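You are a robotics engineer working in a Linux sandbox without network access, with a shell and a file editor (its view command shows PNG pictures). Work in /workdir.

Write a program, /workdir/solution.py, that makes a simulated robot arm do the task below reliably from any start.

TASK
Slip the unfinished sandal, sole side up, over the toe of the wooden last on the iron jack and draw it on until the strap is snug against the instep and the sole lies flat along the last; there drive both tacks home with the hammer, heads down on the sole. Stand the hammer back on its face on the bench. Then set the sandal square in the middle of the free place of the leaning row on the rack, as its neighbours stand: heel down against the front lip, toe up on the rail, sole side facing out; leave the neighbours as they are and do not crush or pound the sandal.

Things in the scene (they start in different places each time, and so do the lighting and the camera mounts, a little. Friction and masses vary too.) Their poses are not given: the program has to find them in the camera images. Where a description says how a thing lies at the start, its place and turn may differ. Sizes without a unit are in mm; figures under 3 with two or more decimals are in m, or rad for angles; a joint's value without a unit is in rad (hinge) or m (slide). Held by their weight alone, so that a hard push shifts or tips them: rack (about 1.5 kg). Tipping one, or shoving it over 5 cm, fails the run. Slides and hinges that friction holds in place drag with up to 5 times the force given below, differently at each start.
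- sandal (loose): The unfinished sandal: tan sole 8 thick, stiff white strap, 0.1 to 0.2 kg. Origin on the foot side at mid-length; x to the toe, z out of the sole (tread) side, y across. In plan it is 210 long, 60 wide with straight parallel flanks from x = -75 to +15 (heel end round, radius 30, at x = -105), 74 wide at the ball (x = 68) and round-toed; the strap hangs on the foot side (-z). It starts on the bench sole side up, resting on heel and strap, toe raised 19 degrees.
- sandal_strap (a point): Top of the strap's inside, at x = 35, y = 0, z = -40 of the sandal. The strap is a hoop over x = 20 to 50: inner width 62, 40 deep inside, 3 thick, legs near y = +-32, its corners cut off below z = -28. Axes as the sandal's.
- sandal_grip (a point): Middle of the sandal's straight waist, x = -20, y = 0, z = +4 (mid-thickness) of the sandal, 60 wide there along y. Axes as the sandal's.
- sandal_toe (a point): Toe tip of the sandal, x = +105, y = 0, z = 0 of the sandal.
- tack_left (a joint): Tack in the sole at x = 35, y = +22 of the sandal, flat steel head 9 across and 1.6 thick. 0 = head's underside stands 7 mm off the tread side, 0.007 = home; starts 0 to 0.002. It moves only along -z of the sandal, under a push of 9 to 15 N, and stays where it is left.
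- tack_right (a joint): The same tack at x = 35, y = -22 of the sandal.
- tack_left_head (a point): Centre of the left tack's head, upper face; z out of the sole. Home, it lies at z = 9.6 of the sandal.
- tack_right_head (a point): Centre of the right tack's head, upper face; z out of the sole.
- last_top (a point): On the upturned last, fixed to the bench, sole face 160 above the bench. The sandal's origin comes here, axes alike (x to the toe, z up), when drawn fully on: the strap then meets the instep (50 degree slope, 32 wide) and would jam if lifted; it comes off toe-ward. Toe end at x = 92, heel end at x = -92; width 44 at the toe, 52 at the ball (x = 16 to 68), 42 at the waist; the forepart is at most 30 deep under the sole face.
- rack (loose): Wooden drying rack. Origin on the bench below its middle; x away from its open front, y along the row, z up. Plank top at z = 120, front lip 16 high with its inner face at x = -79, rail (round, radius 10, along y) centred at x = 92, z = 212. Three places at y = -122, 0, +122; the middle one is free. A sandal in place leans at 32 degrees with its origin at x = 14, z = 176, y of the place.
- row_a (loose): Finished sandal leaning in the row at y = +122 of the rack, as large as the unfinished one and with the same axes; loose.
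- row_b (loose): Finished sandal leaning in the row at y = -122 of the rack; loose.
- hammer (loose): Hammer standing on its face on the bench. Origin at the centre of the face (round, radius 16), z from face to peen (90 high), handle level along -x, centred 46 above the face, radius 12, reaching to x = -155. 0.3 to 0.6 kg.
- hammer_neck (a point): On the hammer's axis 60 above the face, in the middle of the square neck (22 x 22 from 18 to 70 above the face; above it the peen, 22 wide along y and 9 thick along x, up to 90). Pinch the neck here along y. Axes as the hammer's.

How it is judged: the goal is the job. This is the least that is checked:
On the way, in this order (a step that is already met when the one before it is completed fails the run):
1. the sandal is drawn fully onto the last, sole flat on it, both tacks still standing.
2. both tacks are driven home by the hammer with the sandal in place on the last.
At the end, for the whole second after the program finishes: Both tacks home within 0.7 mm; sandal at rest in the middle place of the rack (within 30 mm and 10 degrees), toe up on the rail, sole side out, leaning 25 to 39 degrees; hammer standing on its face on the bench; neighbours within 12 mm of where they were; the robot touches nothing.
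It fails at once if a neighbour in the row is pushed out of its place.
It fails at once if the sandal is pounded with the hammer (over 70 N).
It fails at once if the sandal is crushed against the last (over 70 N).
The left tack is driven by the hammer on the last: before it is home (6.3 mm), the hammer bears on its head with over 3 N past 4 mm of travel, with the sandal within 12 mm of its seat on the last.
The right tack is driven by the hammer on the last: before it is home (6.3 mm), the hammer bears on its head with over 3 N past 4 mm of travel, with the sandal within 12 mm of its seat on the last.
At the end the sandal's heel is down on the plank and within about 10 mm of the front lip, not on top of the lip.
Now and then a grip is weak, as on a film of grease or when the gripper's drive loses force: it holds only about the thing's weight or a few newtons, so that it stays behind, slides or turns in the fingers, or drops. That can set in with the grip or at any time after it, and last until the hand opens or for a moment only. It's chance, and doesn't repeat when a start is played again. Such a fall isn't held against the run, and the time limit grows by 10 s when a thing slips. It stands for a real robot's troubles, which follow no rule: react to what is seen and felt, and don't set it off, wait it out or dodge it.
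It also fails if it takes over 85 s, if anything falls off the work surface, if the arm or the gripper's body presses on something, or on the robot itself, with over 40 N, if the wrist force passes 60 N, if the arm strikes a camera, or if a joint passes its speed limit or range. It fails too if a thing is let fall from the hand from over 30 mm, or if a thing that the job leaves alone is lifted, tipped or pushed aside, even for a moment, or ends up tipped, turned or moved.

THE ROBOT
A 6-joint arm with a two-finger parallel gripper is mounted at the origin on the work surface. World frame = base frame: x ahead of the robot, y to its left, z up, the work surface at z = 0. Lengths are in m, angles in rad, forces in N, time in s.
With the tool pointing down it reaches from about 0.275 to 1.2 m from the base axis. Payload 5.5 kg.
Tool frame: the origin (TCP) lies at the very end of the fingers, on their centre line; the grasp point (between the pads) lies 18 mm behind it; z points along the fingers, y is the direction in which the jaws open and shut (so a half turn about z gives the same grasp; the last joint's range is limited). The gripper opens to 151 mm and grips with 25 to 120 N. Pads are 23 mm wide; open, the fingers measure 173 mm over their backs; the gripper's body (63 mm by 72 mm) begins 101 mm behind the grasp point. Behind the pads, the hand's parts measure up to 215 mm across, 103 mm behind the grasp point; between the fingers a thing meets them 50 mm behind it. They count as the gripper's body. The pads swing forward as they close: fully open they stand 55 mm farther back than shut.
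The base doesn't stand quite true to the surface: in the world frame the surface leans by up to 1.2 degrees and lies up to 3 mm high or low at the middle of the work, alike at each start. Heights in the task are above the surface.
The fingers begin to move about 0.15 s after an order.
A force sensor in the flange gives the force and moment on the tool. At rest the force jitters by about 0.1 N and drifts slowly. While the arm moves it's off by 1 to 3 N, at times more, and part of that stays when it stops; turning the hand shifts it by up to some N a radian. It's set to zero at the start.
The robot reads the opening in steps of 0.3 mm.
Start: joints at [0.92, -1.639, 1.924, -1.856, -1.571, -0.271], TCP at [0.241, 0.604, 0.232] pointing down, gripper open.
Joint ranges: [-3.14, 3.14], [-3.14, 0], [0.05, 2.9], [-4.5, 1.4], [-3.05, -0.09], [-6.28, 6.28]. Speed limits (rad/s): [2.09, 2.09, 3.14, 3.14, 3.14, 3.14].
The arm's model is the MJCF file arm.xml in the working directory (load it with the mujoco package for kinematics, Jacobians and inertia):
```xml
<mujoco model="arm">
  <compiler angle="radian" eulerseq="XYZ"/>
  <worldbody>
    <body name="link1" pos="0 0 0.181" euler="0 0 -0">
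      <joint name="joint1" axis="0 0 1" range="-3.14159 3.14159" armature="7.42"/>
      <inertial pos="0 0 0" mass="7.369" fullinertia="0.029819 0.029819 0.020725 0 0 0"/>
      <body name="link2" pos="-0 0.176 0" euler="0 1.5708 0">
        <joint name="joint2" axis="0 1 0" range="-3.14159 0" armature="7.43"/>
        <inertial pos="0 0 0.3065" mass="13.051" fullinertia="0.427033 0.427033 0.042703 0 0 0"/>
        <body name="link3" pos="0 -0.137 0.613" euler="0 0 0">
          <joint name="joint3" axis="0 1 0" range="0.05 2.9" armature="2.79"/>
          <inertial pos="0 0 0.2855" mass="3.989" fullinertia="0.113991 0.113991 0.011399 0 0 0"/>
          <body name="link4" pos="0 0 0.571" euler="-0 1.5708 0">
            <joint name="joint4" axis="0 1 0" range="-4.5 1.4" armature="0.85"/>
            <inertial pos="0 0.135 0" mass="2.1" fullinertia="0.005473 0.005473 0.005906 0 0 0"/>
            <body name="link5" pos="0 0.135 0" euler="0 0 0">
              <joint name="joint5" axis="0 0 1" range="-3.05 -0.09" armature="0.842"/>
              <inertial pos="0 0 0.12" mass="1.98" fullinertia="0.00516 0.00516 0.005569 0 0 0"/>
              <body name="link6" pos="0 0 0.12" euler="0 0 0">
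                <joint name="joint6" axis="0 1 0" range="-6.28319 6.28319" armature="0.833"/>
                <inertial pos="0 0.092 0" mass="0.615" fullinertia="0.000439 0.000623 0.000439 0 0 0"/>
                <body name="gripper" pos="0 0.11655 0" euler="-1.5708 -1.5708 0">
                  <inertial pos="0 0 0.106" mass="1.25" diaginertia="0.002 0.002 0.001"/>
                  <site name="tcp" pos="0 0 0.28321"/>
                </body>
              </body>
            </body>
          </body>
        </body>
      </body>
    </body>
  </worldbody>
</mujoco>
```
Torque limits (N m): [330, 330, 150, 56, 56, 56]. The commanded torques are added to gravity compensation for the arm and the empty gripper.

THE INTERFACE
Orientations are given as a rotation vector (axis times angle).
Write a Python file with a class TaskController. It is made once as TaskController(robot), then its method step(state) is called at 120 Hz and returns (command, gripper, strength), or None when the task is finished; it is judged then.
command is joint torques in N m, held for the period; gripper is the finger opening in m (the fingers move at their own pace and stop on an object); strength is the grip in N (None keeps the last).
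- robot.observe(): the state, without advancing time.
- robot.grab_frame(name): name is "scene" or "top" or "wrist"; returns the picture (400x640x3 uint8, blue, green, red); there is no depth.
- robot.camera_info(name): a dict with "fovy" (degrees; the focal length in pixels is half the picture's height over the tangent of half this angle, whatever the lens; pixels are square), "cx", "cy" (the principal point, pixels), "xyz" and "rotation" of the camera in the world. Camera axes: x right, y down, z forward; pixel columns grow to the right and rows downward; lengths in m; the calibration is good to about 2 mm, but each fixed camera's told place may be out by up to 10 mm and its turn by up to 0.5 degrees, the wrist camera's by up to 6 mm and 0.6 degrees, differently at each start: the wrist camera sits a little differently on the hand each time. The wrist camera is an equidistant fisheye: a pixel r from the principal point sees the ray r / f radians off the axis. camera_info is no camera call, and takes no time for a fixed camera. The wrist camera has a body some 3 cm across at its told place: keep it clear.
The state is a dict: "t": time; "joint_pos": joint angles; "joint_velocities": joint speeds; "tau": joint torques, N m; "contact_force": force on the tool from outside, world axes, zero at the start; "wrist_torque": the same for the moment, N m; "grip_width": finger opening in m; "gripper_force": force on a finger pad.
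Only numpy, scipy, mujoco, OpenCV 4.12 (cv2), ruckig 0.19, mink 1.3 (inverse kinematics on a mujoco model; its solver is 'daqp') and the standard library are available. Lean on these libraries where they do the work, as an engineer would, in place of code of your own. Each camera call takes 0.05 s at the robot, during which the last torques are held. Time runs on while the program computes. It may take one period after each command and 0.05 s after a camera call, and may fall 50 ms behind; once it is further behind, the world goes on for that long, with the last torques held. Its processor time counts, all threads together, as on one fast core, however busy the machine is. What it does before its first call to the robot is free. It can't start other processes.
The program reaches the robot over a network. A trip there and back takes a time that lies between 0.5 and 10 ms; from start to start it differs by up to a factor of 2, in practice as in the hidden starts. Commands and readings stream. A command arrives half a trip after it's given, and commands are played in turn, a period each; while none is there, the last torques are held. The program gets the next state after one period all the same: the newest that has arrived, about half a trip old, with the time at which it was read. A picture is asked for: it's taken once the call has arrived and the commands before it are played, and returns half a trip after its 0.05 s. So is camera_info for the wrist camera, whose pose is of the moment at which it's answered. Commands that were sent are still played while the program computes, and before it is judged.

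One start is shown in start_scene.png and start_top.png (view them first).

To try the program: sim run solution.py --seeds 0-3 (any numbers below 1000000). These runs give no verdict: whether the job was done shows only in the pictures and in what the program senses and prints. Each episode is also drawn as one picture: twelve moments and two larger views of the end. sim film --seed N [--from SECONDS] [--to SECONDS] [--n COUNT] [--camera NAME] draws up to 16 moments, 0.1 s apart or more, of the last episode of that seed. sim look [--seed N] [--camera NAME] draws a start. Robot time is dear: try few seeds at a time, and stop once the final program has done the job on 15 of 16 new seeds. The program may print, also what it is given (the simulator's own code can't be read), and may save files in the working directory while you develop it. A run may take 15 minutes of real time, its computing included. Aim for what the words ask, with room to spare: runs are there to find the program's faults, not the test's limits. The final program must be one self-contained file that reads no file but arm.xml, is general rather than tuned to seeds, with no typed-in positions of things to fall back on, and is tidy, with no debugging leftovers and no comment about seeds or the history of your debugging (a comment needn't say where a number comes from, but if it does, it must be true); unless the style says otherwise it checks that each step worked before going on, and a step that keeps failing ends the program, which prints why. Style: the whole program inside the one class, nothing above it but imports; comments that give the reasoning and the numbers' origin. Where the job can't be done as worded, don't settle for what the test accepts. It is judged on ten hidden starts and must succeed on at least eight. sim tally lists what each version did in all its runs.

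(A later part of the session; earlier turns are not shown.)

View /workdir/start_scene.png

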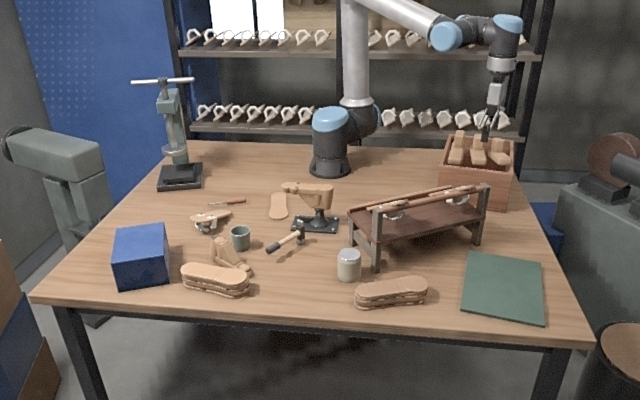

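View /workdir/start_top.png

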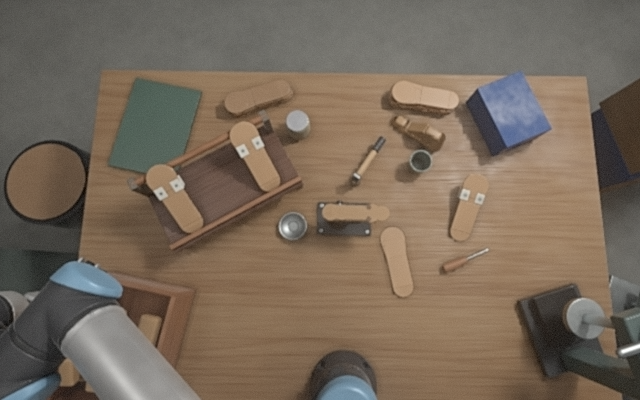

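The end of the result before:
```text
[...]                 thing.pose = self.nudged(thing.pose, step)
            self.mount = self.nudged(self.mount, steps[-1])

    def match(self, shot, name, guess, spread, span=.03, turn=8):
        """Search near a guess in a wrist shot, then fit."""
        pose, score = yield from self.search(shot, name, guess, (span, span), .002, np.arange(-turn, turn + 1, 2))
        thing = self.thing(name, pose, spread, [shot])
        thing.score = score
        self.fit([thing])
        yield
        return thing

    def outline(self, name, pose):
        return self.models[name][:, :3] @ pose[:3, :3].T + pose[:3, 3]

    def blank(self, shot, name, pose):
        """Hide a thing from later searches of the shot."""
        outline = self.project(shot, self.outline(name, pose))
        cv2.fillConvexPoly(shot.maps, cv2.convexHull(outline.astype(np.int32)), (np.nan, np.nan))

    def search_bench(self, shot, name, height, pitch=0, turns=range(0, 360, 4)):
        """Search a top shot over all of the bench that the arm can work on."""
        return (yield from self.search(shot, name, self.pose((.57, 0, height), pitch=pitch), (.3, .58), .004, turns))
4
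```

```bash
cd /workdir && ls dev && wc -l solution.py && cat solution.py
```

```bash
cd /workdir && sim tally | tail -30
```

```text
a0.py
a1.py
a10.py
a11.py
a12.py
a13.py
a2.py
a3.py
a4.py
a5.py
a6.py
a6b.py
a6c.py
a7.py
a8.py
a9.py
build.py
calib.py
dips.py
fault.txt
go.sh
gof.sh
head.txt
job.txt
lib.py
mot.txt
p0.py
p1.py
plot.py
replay.py
run.py
run_h1.py
run_h2.py
run_h3.py
run_h4.py
run_i1.py
run_i2.py
run_i3.py
run_i4.py
run_j1.py
run_j2.py
run_j3.py
run_k1.py
run_k2.py
shots.py
sum.sh
vis.txt
wrap.txt
1109 solution.py
import collections
import functools
import itertools
from types import SimpleNamespace

import cv2
import mujoco
import numpy as np
from numpy.linalg import inv
from scipy.linalg import block_diag
from scipy.spatial.transform import Rotation


class TaskController:
    """Draws the sandal onto the last, presses its tacks home with the hammer and sets it in the rack.

    The top camera finds the things roughly; the wrist camera, calibrated on the way, fits edge
    models to them. Every contact is approached slowly under force feedback. The job is one generator
    that yields once per control period. After each step the scene is looked at again, and the next
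    step is chosen from what is seen, so a step that went wrong is simply done again.
    Poses are 4x4 matrices; lengths are in m and angles in degrees unless said otherwise.
    """

    # Per grip: the sandal's waist, the hammer's neck, and the peen of a hammer that has fallen over.
    WIDTHS = {'sandal': .060, 'hammer': .022, 'peen': .009}
    OPENINGS = {'sandal': .074, 'hammer': .040, 'peen': .028}   # little to spare: the last and pots may stand close
    STRENGTHS = {'sandal': 55, 'hammer': 110, 'peen': 110}
    CLEAR_OF_LAST = .2     # a height above the last with the sandal and its tacks on it (0.177)
    CLEAR_OF_RACK = .29    # a height above the toes in the row (0.24)
    TRIES = 4

    class Mishap(Exception):
        """A step went wrong in a way that doing it again may mend."""

    def __init__(self, robot):
        self.model = mujoco.MjModel.from_xml_path('arm.xml')
        self.model.opt.gravity[:] = 0
        self.model.opt.disableflags |= mujoco.mjtDisableBit.mjDSBL_CONSTRAINT
        self.data = mujoco.MjData(self.model)
        self.models = self.build_models()
        cv2.setNumThreads(1)

        self.robot = robot
        self.cameras = {name: robot.camera_info(name) for name in ('top', 'wrist')}
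        self.state = robot.observe()
        self.goal, self.joints = self.hand, self.state['joint_pos'].copy()
        self.speeds, self.integral, self.steady = np.zeros((3, 6))
        self.coasting = False
        self.opening, self.strength = .15, 25
        self.parked = self.raised(self.goal, .08)   # out of the top camera's way
        self.mount = self.told_mount = inv(self.hand) @ self.camera_pose(self.cameras['wrist'])

        self.load = self.held = None                # what is in the hand, and its pose there
        self.lost_at = None                         # its pose in the world when it left the fingers
        self.sandal = self.hammer = self.last = self.rack = self.bench = None
        self.pots = []
        self.sandal_spot = self.hammer_spot = None  # where they were first found: places known to be free
        self.standing_tacks = [.022, -.022]         # by their y on the sole
        self.plan = self.job()

    def step(self, state):
        self.state = state
        self.watch_load()
        try:
            next(self.plan)
        except StopIteration:
            return None
        except RuntimeError as trouble:
            self.say(f'stopped: {trouble}')
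            return None
        return self.servo(), self.opening, self.strength

    def say(self, message):
        print(f'{self.state["t"]:.1f} s: {message}')

    # ------------------------------------------------------------------ the job

    def job(self):
        yield from self.survey()
        tries = collections.Counter()
        while step := self.next_step():
            tries[step] += 1
            if tries[step] > self.TRIES:
                raise RuntimeError(f'{step.__name__} did not work in {self.TRIES} tries')
            try:
                yield from step()
            except self.Mishap as mishap:
                self.say(f'{mishap}; looking again')
                yield from self.recover(step in (self.drive_tacks, self.right_hammer))
        gap, aside, turn, lean = self.place_in_row()
        self.say(f'done: tacks home, hammer standing, sandal {1e3 * aside:.1f} mm and {turn:.1f} deg off the middle, '
                 f'leaning {lean:.1f} deg, heel {1e3 * gap:.1f} mm from the lip')

    def next_step(self):
        hammer_tilt = self.tilt(inv(self.bench) @ self.hammer)
        if hammer_tilt > 45:
            return self.right_hammer
        if self.standing_tacks and not self.seated():
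            return self.draw_on
        if self.standing_tacks or hammer_tilt > 6:
            return self.drive_tacks
        return None if self.shelved() else self.shelve

    def seated(self):
        local = inv(self.last) @ self.sandal
        # 3 mm sideways is the most that leaves both tacks (y = 22) over the last (half width 26).
        return (abs(local[:3, 3]) < [.004, .003, .004]).all() and abs(self.heading(local)) < 3 and self.tilt(local) < 4

    def on_last(self, sandal):
        """Whether the sandal lies along the last, drawn on or not."""
        local = inv(self.last) @ sandal
        return (abs(local[:3, 3] - [.04, 0, 0]) < [.055, .015, .02]).all() and abs(self.heading(local)) < 20

    def place_in_row(self):
        """The heel's gap to the lip, and the sandal's offset along the row, turn and lean."""
        local = inv(self.rack) @ self.sandal
        return (local @ [-.105, 0, .008, 1])[0] + .079, local[1, 3], self.heading(local), self.tilt(local)

    def shelved(self):
        """Well inside what the task allows. A heel on top of the lip would lift the sandal by 8 mm or more."""
        gap, aside, turn, lean = self.place_in_row()
        height = (inv(self.rack) @ self.sandal)[2, 3]
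        return -.006 < gap < .006 and abs(aside) < .012 and abs(turn) < 5 and abs(lean - 32) < 4 and abs(height - .176) < .007

    def survey(self):
        """Find everything from above, then look closely at rack, last and sandal, calibrating the wrist camera."""
        top = yield from self.look('top')
        # The most distinct things first; each is then hidden, so that it cannot pass for a later one.
        rough = {}
        for name, height, pitch in (('row', 0, 0), ('sandal', .034, -19), ('hammer', 0, 0), ('last', .16, 0)):
            rough[name], score = yield from self.search_bench(top, name, height, pitch)
            if score < .3:
                raise RuntimeError(f'the {name} is not to be seen from above')
            if name != 'last':
                self.blank(top, name, rough[name])
        pots = []
        for _ in range(2):   # the cup and the jar
            pots.append((yield from self.search_bench(top, 'pot', 0, turns=[0]))[0])
            self.blank(top, 'pot', pots[-1])

        # Per view: the point looked at, the hand's turn from the thing's heading, its pitch and roll,
        # and the distance. The last is seen from two sides, so that its plate shows beside it.
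        views = (('row', (.01, 0, .18), 0, -8, 0, .36),
                 ('last', (-.01, 0, -.02), 90, -18, 0, .29), ('last', (-.01, 0, -.02), 0, 0, -22, .32),
                 ('sandal', (0, 0, 0), -80, 0, 0, .3), ('sandal', (0, 0, 0), 0, -19, 0, .3))
        things = {name: self.thing(name, pose, [20, 20, 8, 1.5, 1.5, 10], []) for name, pose in rough.items()}
        via = [self.parked]
        for name, point, turn, pitch, roll, distance in views:
            thing = things[name]
            if name == 'sandal' and thing.shots:
                self.opening = self.OPENINGS['sandal']
            view = self.viewpoint(thing.pose @ [*point, 1], self.heading(thing.pose) + turn, pitch, roll, distance)
            yield from self.move(*via, view)
            via = []
            shot = yield from self.look()
            alone = yield from self.match(shot, name, rough[name], thing.spread, .034)
            if alone.share < .4:
                raise RuntimeError(f'the {name} is not where the top camera showed it')
            thing.pose = thing.guess = shot.own_fit = alone.pose
            thing.shots.append(shot)
        self.fit([things['last'], things['sandal']], calibrate=True, reaches=(2, 3, 2, 2, 2))
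        if min(things['last'].share, things['sandal'].share) < .5:
            raise RuntimeError('the wrist views do not agree with each other')
        self.last, self.sandal = things['last'].pose, things['sandal'].pose
        self.bench = self.last @ self.pose((0, 0, -.16))
        self.sandal_spot = self.sandal

        # The neighbours fix the middle of the free place; the lip, the rail and the bench fix the rest.
        self.fit([things['row']])
        rack = self.thing('rack', self.level_on(self.bench, things['row'].pose), [5, .3, .3, .1, .1, 2], things['row'].shots)
        self.fit([rack])
        self.rack = rack.pose
        # What only the top camera saw shares the error that it showed at the last.
        error = self.last[:3, 3] - rough['last'][:3, 3]
        self.hammer, *self.pots = (self.level_on(self.bench, self.shifted(p, error)) for p in (rough['hammer'], *pots))
        self.hammer_spot = self.hammer

    def draw_on(self):
        """Thread the strap over the toe of the last and draw it on until it meets the instep."""
        if self.on_last(self.sandal):
            start = max((inv(self.last) @ self.sandal)[0, 3], .01)
            yield from self.take_sandal()
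            yield from self.move(self.over_last(start, .004), pace=.6)
        else:
            yield from self.take_sandal()
            yield from self.move(self.raised(self.goal, at_least=self.over_last(0, .065)[2, 3]), self.over_last(.1, .05), pace=.8)
            yield from self.check_sandal()
            # At 88 mm the strap (from x = 20) goes down 16 mm beyond the toe (x = 92).
            yield from self.move(self.over_last(.088, .004), pace=.7)
            start = .088
        yield from self.check_sandal()
        yield from self.slide_on(start)
        yield from self.find_sandal(self.last)

    def slide_on(self, start):
        """From `start` toe-ward of the seat, slide the held sandal home and let go."""
        along, up = self.last[:3, 0], self.last[:3, 2]
        # 4 mm up shares the 10 mm of room (strap 40 deep, forepart 30) between sole and strap.
        yield from self.move(self.over_last(start, .004))
        if start > .011 and (yield from self.feel(-along, start - .01, .055, 10, give=.004)):
            yield from self.move(self.over_last(start, .004), pace=.5)
            if start > .05:
                yield from self.lay_down_sandal('the strap caught on the last')
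        yield from self.feel(-up, .009, .01, 4)
        # The instep's slope wedges the strap down, which draws the sole flat as it comes snug.
        yield from self.feel(-along, .017, .014, 8)
        yield from self.set_fingers(self.OPENINGS['sandal'])
        yield from self.move(self.goal @ self.pose((0, 0, -.03)))

    def drive_tacks(self):
        """Take the hammer, press home the tacks that still stand, and stand it back."""
        yield from self.find_hammer(self.hammer)
        if self.tilt(self.hammer) > 45:
            return
        stand = self.level_on(self.bench, self.hammer)
        yield from self.take_hammer()
        yield from self.move(self.raised(self.goal, .015), pace=.7)
        if (yield from self.hammer_slip()) < .004 and self.standing_tacks and self.squeezing():
            seat = self.level_on(self.last, self.sandal)
            turn = self.heading(inv(seat) @ stand)

            def over(x, y, z):
                return self.holding_at(seat @ self.pose((x, y, z), turn))

            # The hammer can slide 40 mm before it leaves the pads, so it is looked at from that far up.
            yield from self.move(self.raised(self.goal, at_least=over(0, 0, .06)[2, 3]), over(-.005, 0, .05), pace=.8)
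            slip = yield from self.hammer_slip()
            if slip < .008:
                yield from self.press_tacks(over, slip)
            yield from self.move(self.raised(self.goal, at_least=over(0, 0, .06)[2, 3]),
                                 self.raised(self.holding_at(stand), .22), self.raised(self.holding_at(stand), .05), pace=.8)
        yield from self.stand_hammer(stand)
        yield from self.find_hammer(stand)
        if self.standing_tacks:
            self.say('the hammer slipped or a tack did not stop at home; gripping afresh')
        else:
            yield from self.find_sandal(self.sandal)

    def press_tacks(self, over, slip):
        """A tack yields to 15 N at most, so a steady push drives it, with no blow to pound the sandal."""
        down = -self.last[:3, 2]

        def face_height():
            return (over(0, 0, 0)[:3, 3] - self.hand[:3, 3]) @ down

        # A touch on the bare sole (8 thick) beside the tacks gives the height that a home tack is judged by.
        yield from self.move(over(-.005, 0, .013 + slip))
        if not (yield from self.feel(down, .01 + 2 * slip, .012, 8)):
            return
        sole = face_height()
        home = []
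        for y in self.standing_tacks:
            # Heads stand 8.6 mm off the sole at most and 1.6 when home. The face is centred 2 mm
            # inboard, to keep the push well over the last.
            yield from self.move(self.raised(self.goal, .017), over(.035, y * .9, sole + .018), over(.035, y * .9, sole + .012))
            for force in (25, 45):
                stopped = yield from self.feel(down, face_height() - sole + .004, .011, force)
                if not stopped or face_height() < sole + .0019:
                    break
            if not stopped:   # the hammer gave way in the fingers
                break
            if face_height() < sole + .0019:
                home.append(y)
        yield from self.move(self.raised(self.goal, .025))
        # The stops only count if the hammer has not swung off the tacks meanwhile.
        if (yield from self.hammer_slip()) < .012:
            self.standing_tacks = [y for y in self.standing_tacks if y not in home]

    def stand_hammer(self, stand):
        slip = min((yield from self.hammer_slip()), .04)
        if slip < .01:
            yield from self.move(self.raised(self.holding_at(stand), .005 + slip))
        height = self.goal[2, 3] - self.holding_at(stand)[2, 3]
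        # 10 N is above the hammer's weight, and pivots it back in the pads if its handle has sunk.
        yield from self.feel(-self.bench[:3, 2], height + .005 + min(slip, .015), .012 if slip < .01 else .025, 10)
        yield from self.set_fingers(self.OPENINGS['hammer'])
        yield from self.move(self.raised(self.goal, .1))

    def right_hammer(self):
        """Stand up a hammer that has fallen on its side.

        The peen is pinched across its thickness with the hand about 45 degrees over; a quarter turn
< truncated lines 332-920 >
..., 22), (0, 44, 22)]
            corners = [(x, side * y, z) for x, y, z in half + [(-x, y, z) for x, y, z in half[-2::-1]]][::side]
            head = [p for a, b in itertools.pairwise(corners) for p in line(a, b, 0, 1, pitch=3)]
            return in_metres(handle(12) + [p for p in head if p[0] > 0 or abs(p[1]) > 12])

        def in_metres(rows, side=0):
            return np.array([[*row, 0, 0, side / 2] for row in rows]) / [1e3, 1e3, 1e3, 1, 1, 1, 1e3, 1, 1, 1e3, 1e3, 1e3]

        def placed(edges, pose):
            turn = pose[:3, :3].T
            return np.c_[edges[:, :3] @ turn + pose[:3, 3], edges[:, 3:6] @ turn, edges[:, 6:9], edges[:, 9:] @ turn]

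        # Glare can make the bench brighter than the sole, so wooden and leather outlines take either sign.
        # The sole's rim is a 5 mm side face between bevels of 1.5 mm.
        sole = in_metres(arc(-75, 0, 4, 28.5, 90, 270, 0, 0, 8, 1.5) + flanks(-75, 15, 28.5, 4, 0, 0, 1.5, 8)
                         + arc(68, 0, 4, 35.5, -100, 100, 0, 0, 6, 1.5), side=5)
        tabs = in_metres(rectangle(20, 50, 11, 34.3, 8.3, 1, 1, 4) + rectangle(20, 50, -34.3, -11, 8.3, 1, 1, 4))
        sandal = np.vstack([sole, tabs])
        last = in_metres(
            arc(35, 16, 0, 7, 0, 360, -1, 0, 3) + arc(35, -16, 0, 7, 0, 360, -1, 0, 3)
            + arc(-68, 0, 0, 22, 75, 285, 0, 0, 3) + arc(69.5, 0, 0, 20, -100, 100, 0, 0, 3)
            + arc(42, 0, 0, 24, 50, 85, 0, 0, 3) + arc(42, 0, 0, 24, 275, 310, 0, 0, 3)
            + rectangle(-109, 59, -51, 51, -156.5, -1, 1, 9)
            + [p for x in (-94.5, 44.5) for y in (-38.4, 38.4) for p in arc(x, y, -141.5, 5.8, 0, 360, 1)])
        hammer = in_metres(handle(46) + rectangle(-3.5, 3.5, -10.2, 10.2, 90, 0, 1, 3, 1))
        # In the hand the head and the butt are hidden; the light rings on the grip give the distance instead.
        rings = in_metres([p for x in range(-111, -148, -9) for side in (-1, 1)
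                           for p in line((x + 1.4 * side, -4 * side, 57.5), (x + 1.4 * side, 4 * side, 57.5), 1, pitch=2)])
        rack = in_metres(
            line((-79, -80, 136), (-79, 80, 136), 1, pitch=8) + line((-92, 190, 136), (-92, -190, 136), 0, pitch=16)
            + line((92, 75, 212), (92, -75, 212), 0, 0, 10, 10) + line((92, -75, 212), (92, 75, 212), 0, 0, 10, 10))
        row = [placed(sandal, self.in_row(y)) for y in (-.122, .122)]
        return {'sandal': sandal, 'last': last, 'hammer': hammer,
                'held hammer': np.vstack([hammer[hammer[:, 0] < -.015], rings]),
                'hammer fallen left': fallen_hammer(1), 'hammer fallen right': fallen_hammer(-1),
                'rack': rack, 'row': np.vstack([rack, *row]), 'pot': in_metres(arc(0, 0, 78, 31, 0, 360, 0, 1))}

    # ------------------------------------------------------------------ vision

    BLOOM = .25  # pixels by which bright areas spread into dark ones (measured)

    def make_shot(self, picture, info, hand=None, opening=0):
        """A picture as brightness and greyness maps, with its lens. Wrist shots carry the hand's pose."""
        colour = cv2.GaussianBlur(picture.astype(np.float32), (0, 0), .7)
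        total = colour[..., 0] + colour[..., 1] + colour[..., 2]
        maps = cv2.merge([total / np.median(total[::8, ::8]), (colour[..., 0] - colour[..., 2]) / (total + 30)])
        shot = SimpleNamespace(maps=maps, hand=hand, fixed=self.camera_pose(info), centre=np.array([info['cx'], info['cy']]),
                               focal=len(picture) / 2 / np.tan(np.radians(info['fovy']) / 2))
        if hand is not None:
            # The hand fills the picture below the fingertips, but for the gap between the pads.
            tips = np.array([[.0115, side * opening / 2, -self.setback(opening)] for side in (-1, 1)])
            (left, row), (right, _) = self.project(shot, tips @ hand[:3, :3].T + hand[:3, 3])
            row, left, right = int(row) - 4, int(left) + 12, int(right) - 12
            maps[row:, :left] = maps[row:, right:] = maps[row + 46:] = np.nan
        return shot

    @staticmethod
    def setback(opening):
        """How far the fingertips stand behind the TCP: they swing on 80 mm links (55 mm at full opening)."""
        return .08 - np.sqrt(.08 ** 2 - (opening / 2) ** 2)

    def camera_pose(self, info):
        return self.nudged(np.eye(4), np.r_[info['xyz'], info['rotation']])

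    def eye(self, shot):
        return shot.fixed if shot.hand is None else shot.hand @ self.mount

    def project(self, shot, points):
        eye = self.eye(shot)
        ray = (points - eye[:3, 3]) @ eye[:3, :3]
        if shot.hand is None:
            scale = 1 / ray[..., 2]
        else:
            off_axis = np.hypot(ray[..., 0], ray[..., 1]) + 1e-9
            scale = np.arctan2(off_axis, ray[..., 2]) / off_axis
        return shot.centre + shot.focal * scale[..., None] * ray[..., :2]

    @staticmethod
    def sample(maps, pixels):
        return cv2.remap(maps, pixels.astype(np.float32), None, cv2.INTER_LINEAR,
                         borderMode=cv2.BORDER_CONSTANT, borderValue=(np.nan,) * 4)

    def search(self, shot, name, guess, span, cell, turns):
        """Best place of a model over level shifts of +-span (x, y) and the given turns about the vertical.

        The picture is redrawn in plan at each height of the model; the score is the mean agreement of
        the picture's gradients with the model's edges. Gradients saturate, so that one strong edge of
        something else counts no more than a faint right one. Returns the pose and the score.
        The work is cut into slices of a few ms, so that the servo keeps running meanwhile.
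        """
        edges = self.models[name]
        points = edges[:, :3] @ guess[:3, :3].T
        along = edges[:, 3:6] @ guess[:3, :3].T
        inward = np.c_[-along[:, 1], along[:, 0]]
        inward /= np.linalg.norm(inward, axis=1, keepdims=True) + 1e-9
        plan = points[:, :2] - inward * edges[:, 6:7]
        layers = np.round(points[:, 2] / .012).astype(int)
        margin = int(np.linalg.norm(plan, axis=1).max() / cell) + 2
        nx, ny = (int(s / cell) for s in span)
        grid = np.mgrid[-nx - margin:nx + margin + 1, -ny - margin:ny + margin + 1].transpose(1, 2, 0) * cell
        slopes = {}
        for layer in set(layers):
            height = np.full(grid.shape[:2] + (1,), points[layers == layer, 2].mean())
            maps = self.sample(shot.maps, self.project(shot, np.dstack([grid, height]) + guess[:3, 3]))
            maps = cv2.GaussianBlur(maps, (5, 5), .8)
            dx, dy = (cv2.Sobel(maps, -1, *order, scale=1 / 8) for order in ((0, 1), (1, 0)))
            size = np.sqrt(dx * dx + dy * dy + np.float32([.04, .012]) ** 2)
            slopes[layer] = np.nan_to_num(dx / size), np.nan_to_num(dy / size)
            yield from self.wait(self.PERIOD * (1 + height.size // 50000))

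        @functools.cache
        def agreement(layer, sector, bright, grey):
            angle = sector * np.pi / 8
            slope = slopes[layer][0] * np.float32(np.cos(angle)) + slopes[layer][1] * np.float32(np.sin(angle))
            by_brightness = bright * slope[..., 0] if bright else abs(slope[..., 0])
            return .4 * by_brightness + .8 * grey * slope[..., 1] if grey else .8 * by_brightness

        best, found, work = -np.inf, guess, 0
        kinds = edges[:, 7:9].astype(int).tolist()
        for turn in np.radians(turns):
            spin = np.array([[np.cos(turn), np.sin(turn)], [-np.sin(turn), np.cos(turn)]])
            cells = (np.round(plan @ spin / cell).astype(int) + margin).tolist()
            sectors = np.round((np.arctan2(inward[:, 1], inward[:, 0]) + turn) * 8 / np.pi).astype(int) % 16
            score = np.zeros((2 * nx + 1, 2 * ny + 1), np.float32)
            for (i, j), layer, sector, kind in zip(cells, layers.tolist(), sectors.tolist(), kinds):
                score += agreement(layer, sector, *kind)[i:i + 2 * nx + 1, j:j + 2 * ny + 1]
            if score.max() > best:
                best = score.max()
                i, j = np.unravel_index(score.argmax(), score.shape)
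                found = self.nudged(guess, np.array([(i - nx) * cell, (j - ny) * cell, 0, 0, 0, turn]))
            work += len(edges) * (score.size + 8000)
            while work > 2e7:
                work -= 2e7
                yield
        return found, best / len(edges)

    def match_edges(self, shot, name, pose, reach):
        """Look up to `reach` pixels either side of each model edge for the picture's edge.

        Returns, for the points in view: their world places, the pixels they move per metre (a
        vector), how many pixels outward the picture's edge lies, and its weight (0 if there is none).
        """
        edges = self.models[name]
        camera = self.eye(shot)[:3, 3]
        if name == 'last':
            # The wooden body hides part of the jack's plate: drop what is seen through it.
            local = (camera - pose[:3, 3]) @ pose[:3, :3]
            hidden = np.zeros(len(edges), bool)
            for z in (0, -.03, -.06, -.09):
                cut = edges[:, :3] + (local - edges[:, :3]) * ((z - edges[:, 2]) / (local[2] - edges[:, 2]))[:, None]
                hidden |= (abs(cut[:, 1]) < .029) & (cut[:, 0] > -.096) & (cut[:, 0] < .096 + z)
            edges = edges[~hidden | (edges[:, 2] > -.1)]
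        points = edges[:, :3] @ pose[:3, :3].T + pose[:3, 3]
        along = edges[:, 3:6] @ pose[:3, :3].T
        outward = np.cross(points - camera, along)
        outward /= np.linalg.norm(outward, axis=1, keepdims=True)
        side = edges[:, 9:] @ pose[:3, :3].T
        points += outward * edges[:, 6:7] + side * np.sign(np.sum(side * outward, axis=1, keepdims=True))
        pixel, ahead, aside = self.project(shot, np.array([points, points + 1e-4 * along, points + 1e-4 * outward]))
        normal = (ahead - pixel)[:, ::-1] * [-1, 1]
        normal /= np.linalg.norm(normal, axis=1, keepdims=True)
        gain = np.sum((aside - pixel) * normal, axis=1) / 1e-4
        normal *= np.sign(gain)[:, None]
        offsets = np.arange(-reach - 1, reach + 1.1, .5)
        profile = self.sample(shot.maps, pixel[:, None] + offsets[:, None] * normal[:, None])[..., 0]
        seen = np.isfinite(profile).all(axis=1)
        fall = np.nan_to_num(profile[:, :-2] - profile[:, 2:])
        strength = np.where(edges[:, 7:8] == 0, abs(fall), edges[:, 7:8] * fall)
        before, here, after, offsets = strength[:, :-2], strength[:, 1:-1], strength[:, 2:], offsets[2:-2]
        peaks = np.where((here >= before) & (here > after) & (here > .012), here, 0)
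        merit = peaks / (peaks + .1) / (1 + .5 * (offsets / reach) ** 2)
        pick = np.arange(len(edges)), merit.argmax(axis=1)
        bend = np.minimum(before[pick] - 2 * here[pick] + after[pick], -1e-6)
        miss = offsets[pick[1]] + (.25 * (before[pick] - after[pick]) / bend).clip(-.25, .25)
        miss -= self.BLOOM * np.sign(fall[:, 1:-1][pick])
        weight = (peaks[pick] / .06).clip(0, 1)
        return points[seen], (outward * abs(gain)[:, None])[seen], miss[seen], weight[seen]

    def thing(self, name, pose, spread, shots):
        """A thing to be fitted. spread: how far it may lie from `pose`, (mm, mm, mm, deg, deg, deg) in its own axes."""
        return SimpleNamespace(name=name, pose=pose, guess=pose, spread=spread, shots=shots, share=0)

    def fit(self, things, calibrate=False, reaches=(6, 6, 4, 3, 2, 2, 2)):
        """Refine poses on the edges in wrist shots (Gauss-Newton, Cauchy weights).

        With calibrate, the camera's seat on the hand is refined too: its error turns with the hand
        while the things stay put, so views at different turns tell the two apart.
        Each thing's `share` becomes the share of its points in view that lie on an edge.
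        """
        units = np.repeat([.001, np.pi / 180], 3)
        prior = block_diag(*(np.kron(np.eye(2), t.guess[:3, :3].T) / (units * t.spread)[:, None] for t in things),
                           np.diag(1 / (units * ([4, 4, 4, .4, .4, .4] if calibrate else 1e-4))))
        for turn, reach in enumerate(reaches):
            rows = [prior]
            wanted = [prior @ np.concatenate([self.gap(t.pose, t.guess) for t in things]
                                             + [self.gap(self.mount, self.told_mount) * calibrate])]
            for i, thing in enumerate(things):
                on_edge = []
                for shot in thing.shots:
                    # Uncalibrated views disagree by more than the reach, so each starts from its own fit.
                    start = shot.own_fit if calibrate and turn == 0 else thing.pose
                    points, gain, miss, weight = self.match_edges(shot, thing.name, start, reach)
                    trust = np.sqrt(weight / (1 + (miss / (.3 * reach)) ** 2))
                    shift = thing.pose @ inv(start) - np.eye(4)
                    miss = miss - np.sum(gain * (points @ shift[:3, :3].T + shift[:3, 3]), axis=1)
                    jacobian = np.zeros((len(points), len(prior)))
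                    jacobian[:, 6 * i:6 * i + 6] = np.c_[gain, np.cross(points - thing.pose[:3, 3], gain)]
                    axes = shot.hand[:3, :3]
                    jacobian[:, -6:] = -np.c_[gain @ axes, np.cross(points - self.eye(shot)[:3, 3], gain) @ axes]
                    rows.append(jacobian * trust[:, None])
                    wanted.append(miss * trust)
                    on_edge.extend((abs(miss) < 1) & (weight > 0))
                thing.share = sum(on_edge) / max(len(on_edge), 30)
            jacobian = np.vstack(rows)
            steps = np.linalg.solve(jacobian.T @ jacobian, jacobian.T @ np.concatenate(wanted)).reshape(-1, 6)
            for thing, step in zip(things, steps):
                thing.pose = self.nudged(thing.pose, step)
            self.mount = self.nudged(self.mount, steps[-1])

    def match(self, shot, name, guess, spread, span=.03, turn=8):
        """Search near a guess in a wrist shot, then fit."""
        pose, score = yield from self.search(shot, name, guess, (span, span), .002, np.arange(-turn, turn + 1, 2))
        thing = self.thing(name, pose, spread, [shot])
        thing.score = score
        self.fit([thing])
        yield
        return thing

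    def outline(self, name, pose):
        return self.models[name][:, :3] @ pose[:3, :3].T + pose[:3, 3]

    def blank(self, shot, name, pose):
        """Hide a thing from later searches of the shot."""
        outline = self.project(shot, self.outline(name, pose))
        cv2.fillConvexPoly(shot.maps, cv2.convexHull(outline.astype(np.int32)), (np.nan, np.nan))

    def search_bench(self, shot, name, height, pitch=0, turns=range(0, 360, 4)):
        """Search a top shot over all of the bench that the arm can work on."""
        return (yield from self.search(shot, name, self.pose((.57, 0, height), pitch=pitch), (.3, .58), .004, turns))
```

```text
versions 1-10: 28 runs
version 11, dev/run_h2.py: 1 runs, on seeds 104; peak wrist force 21 N, highest fall 0 mm, largest shift of a thing to be left alone 0 mm
version 12, dev/run_h3.py: 1 runs, on seeds 105; peak wrist force 25 N, highest fall 0 mm, largest shift of a thing to be left alone 0 mm
version 13, dev/run_h4.py: 1 runs, on seeds 103; peak wrist force 9 N, highest fall 140 mm, largest shift of a thing to be left alone 0 mm
version 14, dev/run_i1.py: 1 runs, on seeds 103; peak wrist force 18 N, highest fall 140 mm, largest shift of a thing to be left alone 0 mm
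version 15, dev/run_i2.py: 1 runs, on seeds 104; peak wrist force 61 N, highest fall 28 mm, largest shift of a thing to be left alone 16 mm
version 16, dev/run_i3.py: 1 runs, on seeds 105; peak wrist force 19 N, highest fall 100 mm, largest shift of a thing to be left alone 0 mm
version 17, dev/run_i4.py: 1 runs, on seeds 100; peak wrist force 8 N, highest fall 145 mm, largest shift of a thing to be left alone 0 mm
version 18, dev/run_j1.py: 1 runs, on seeds 100; peak wrist force 20 N, highest fall 132 mm, largest shift of a thing to be left alone 0 mm
version 19, dev/run_j2.py: 1 runs, on seeds 102; peak wrist force 48 N, highest fall 33 mm, largest shift of a thing to be left alone 12 mm
version 20, dev/run_j3.py: 1 runs, on seeds 104; peak wrist force 9 N, highest fall 33 mm, largest shift of a thing to be left alone 52 mm
version 21, dev/run_k1.py: 1 runs, on seeds 102; peak wrist force 20 N, highest fall 33 mm, largest shift of a thing to be left alone 0 mm
version 22, dev/run_k2.py: 1 runs, on seeds 105; peak wrist force 20 N, highest fall 168 mm, largest shift of a thing to be left alone 0 mm
The program as it stands hasn't run.
```

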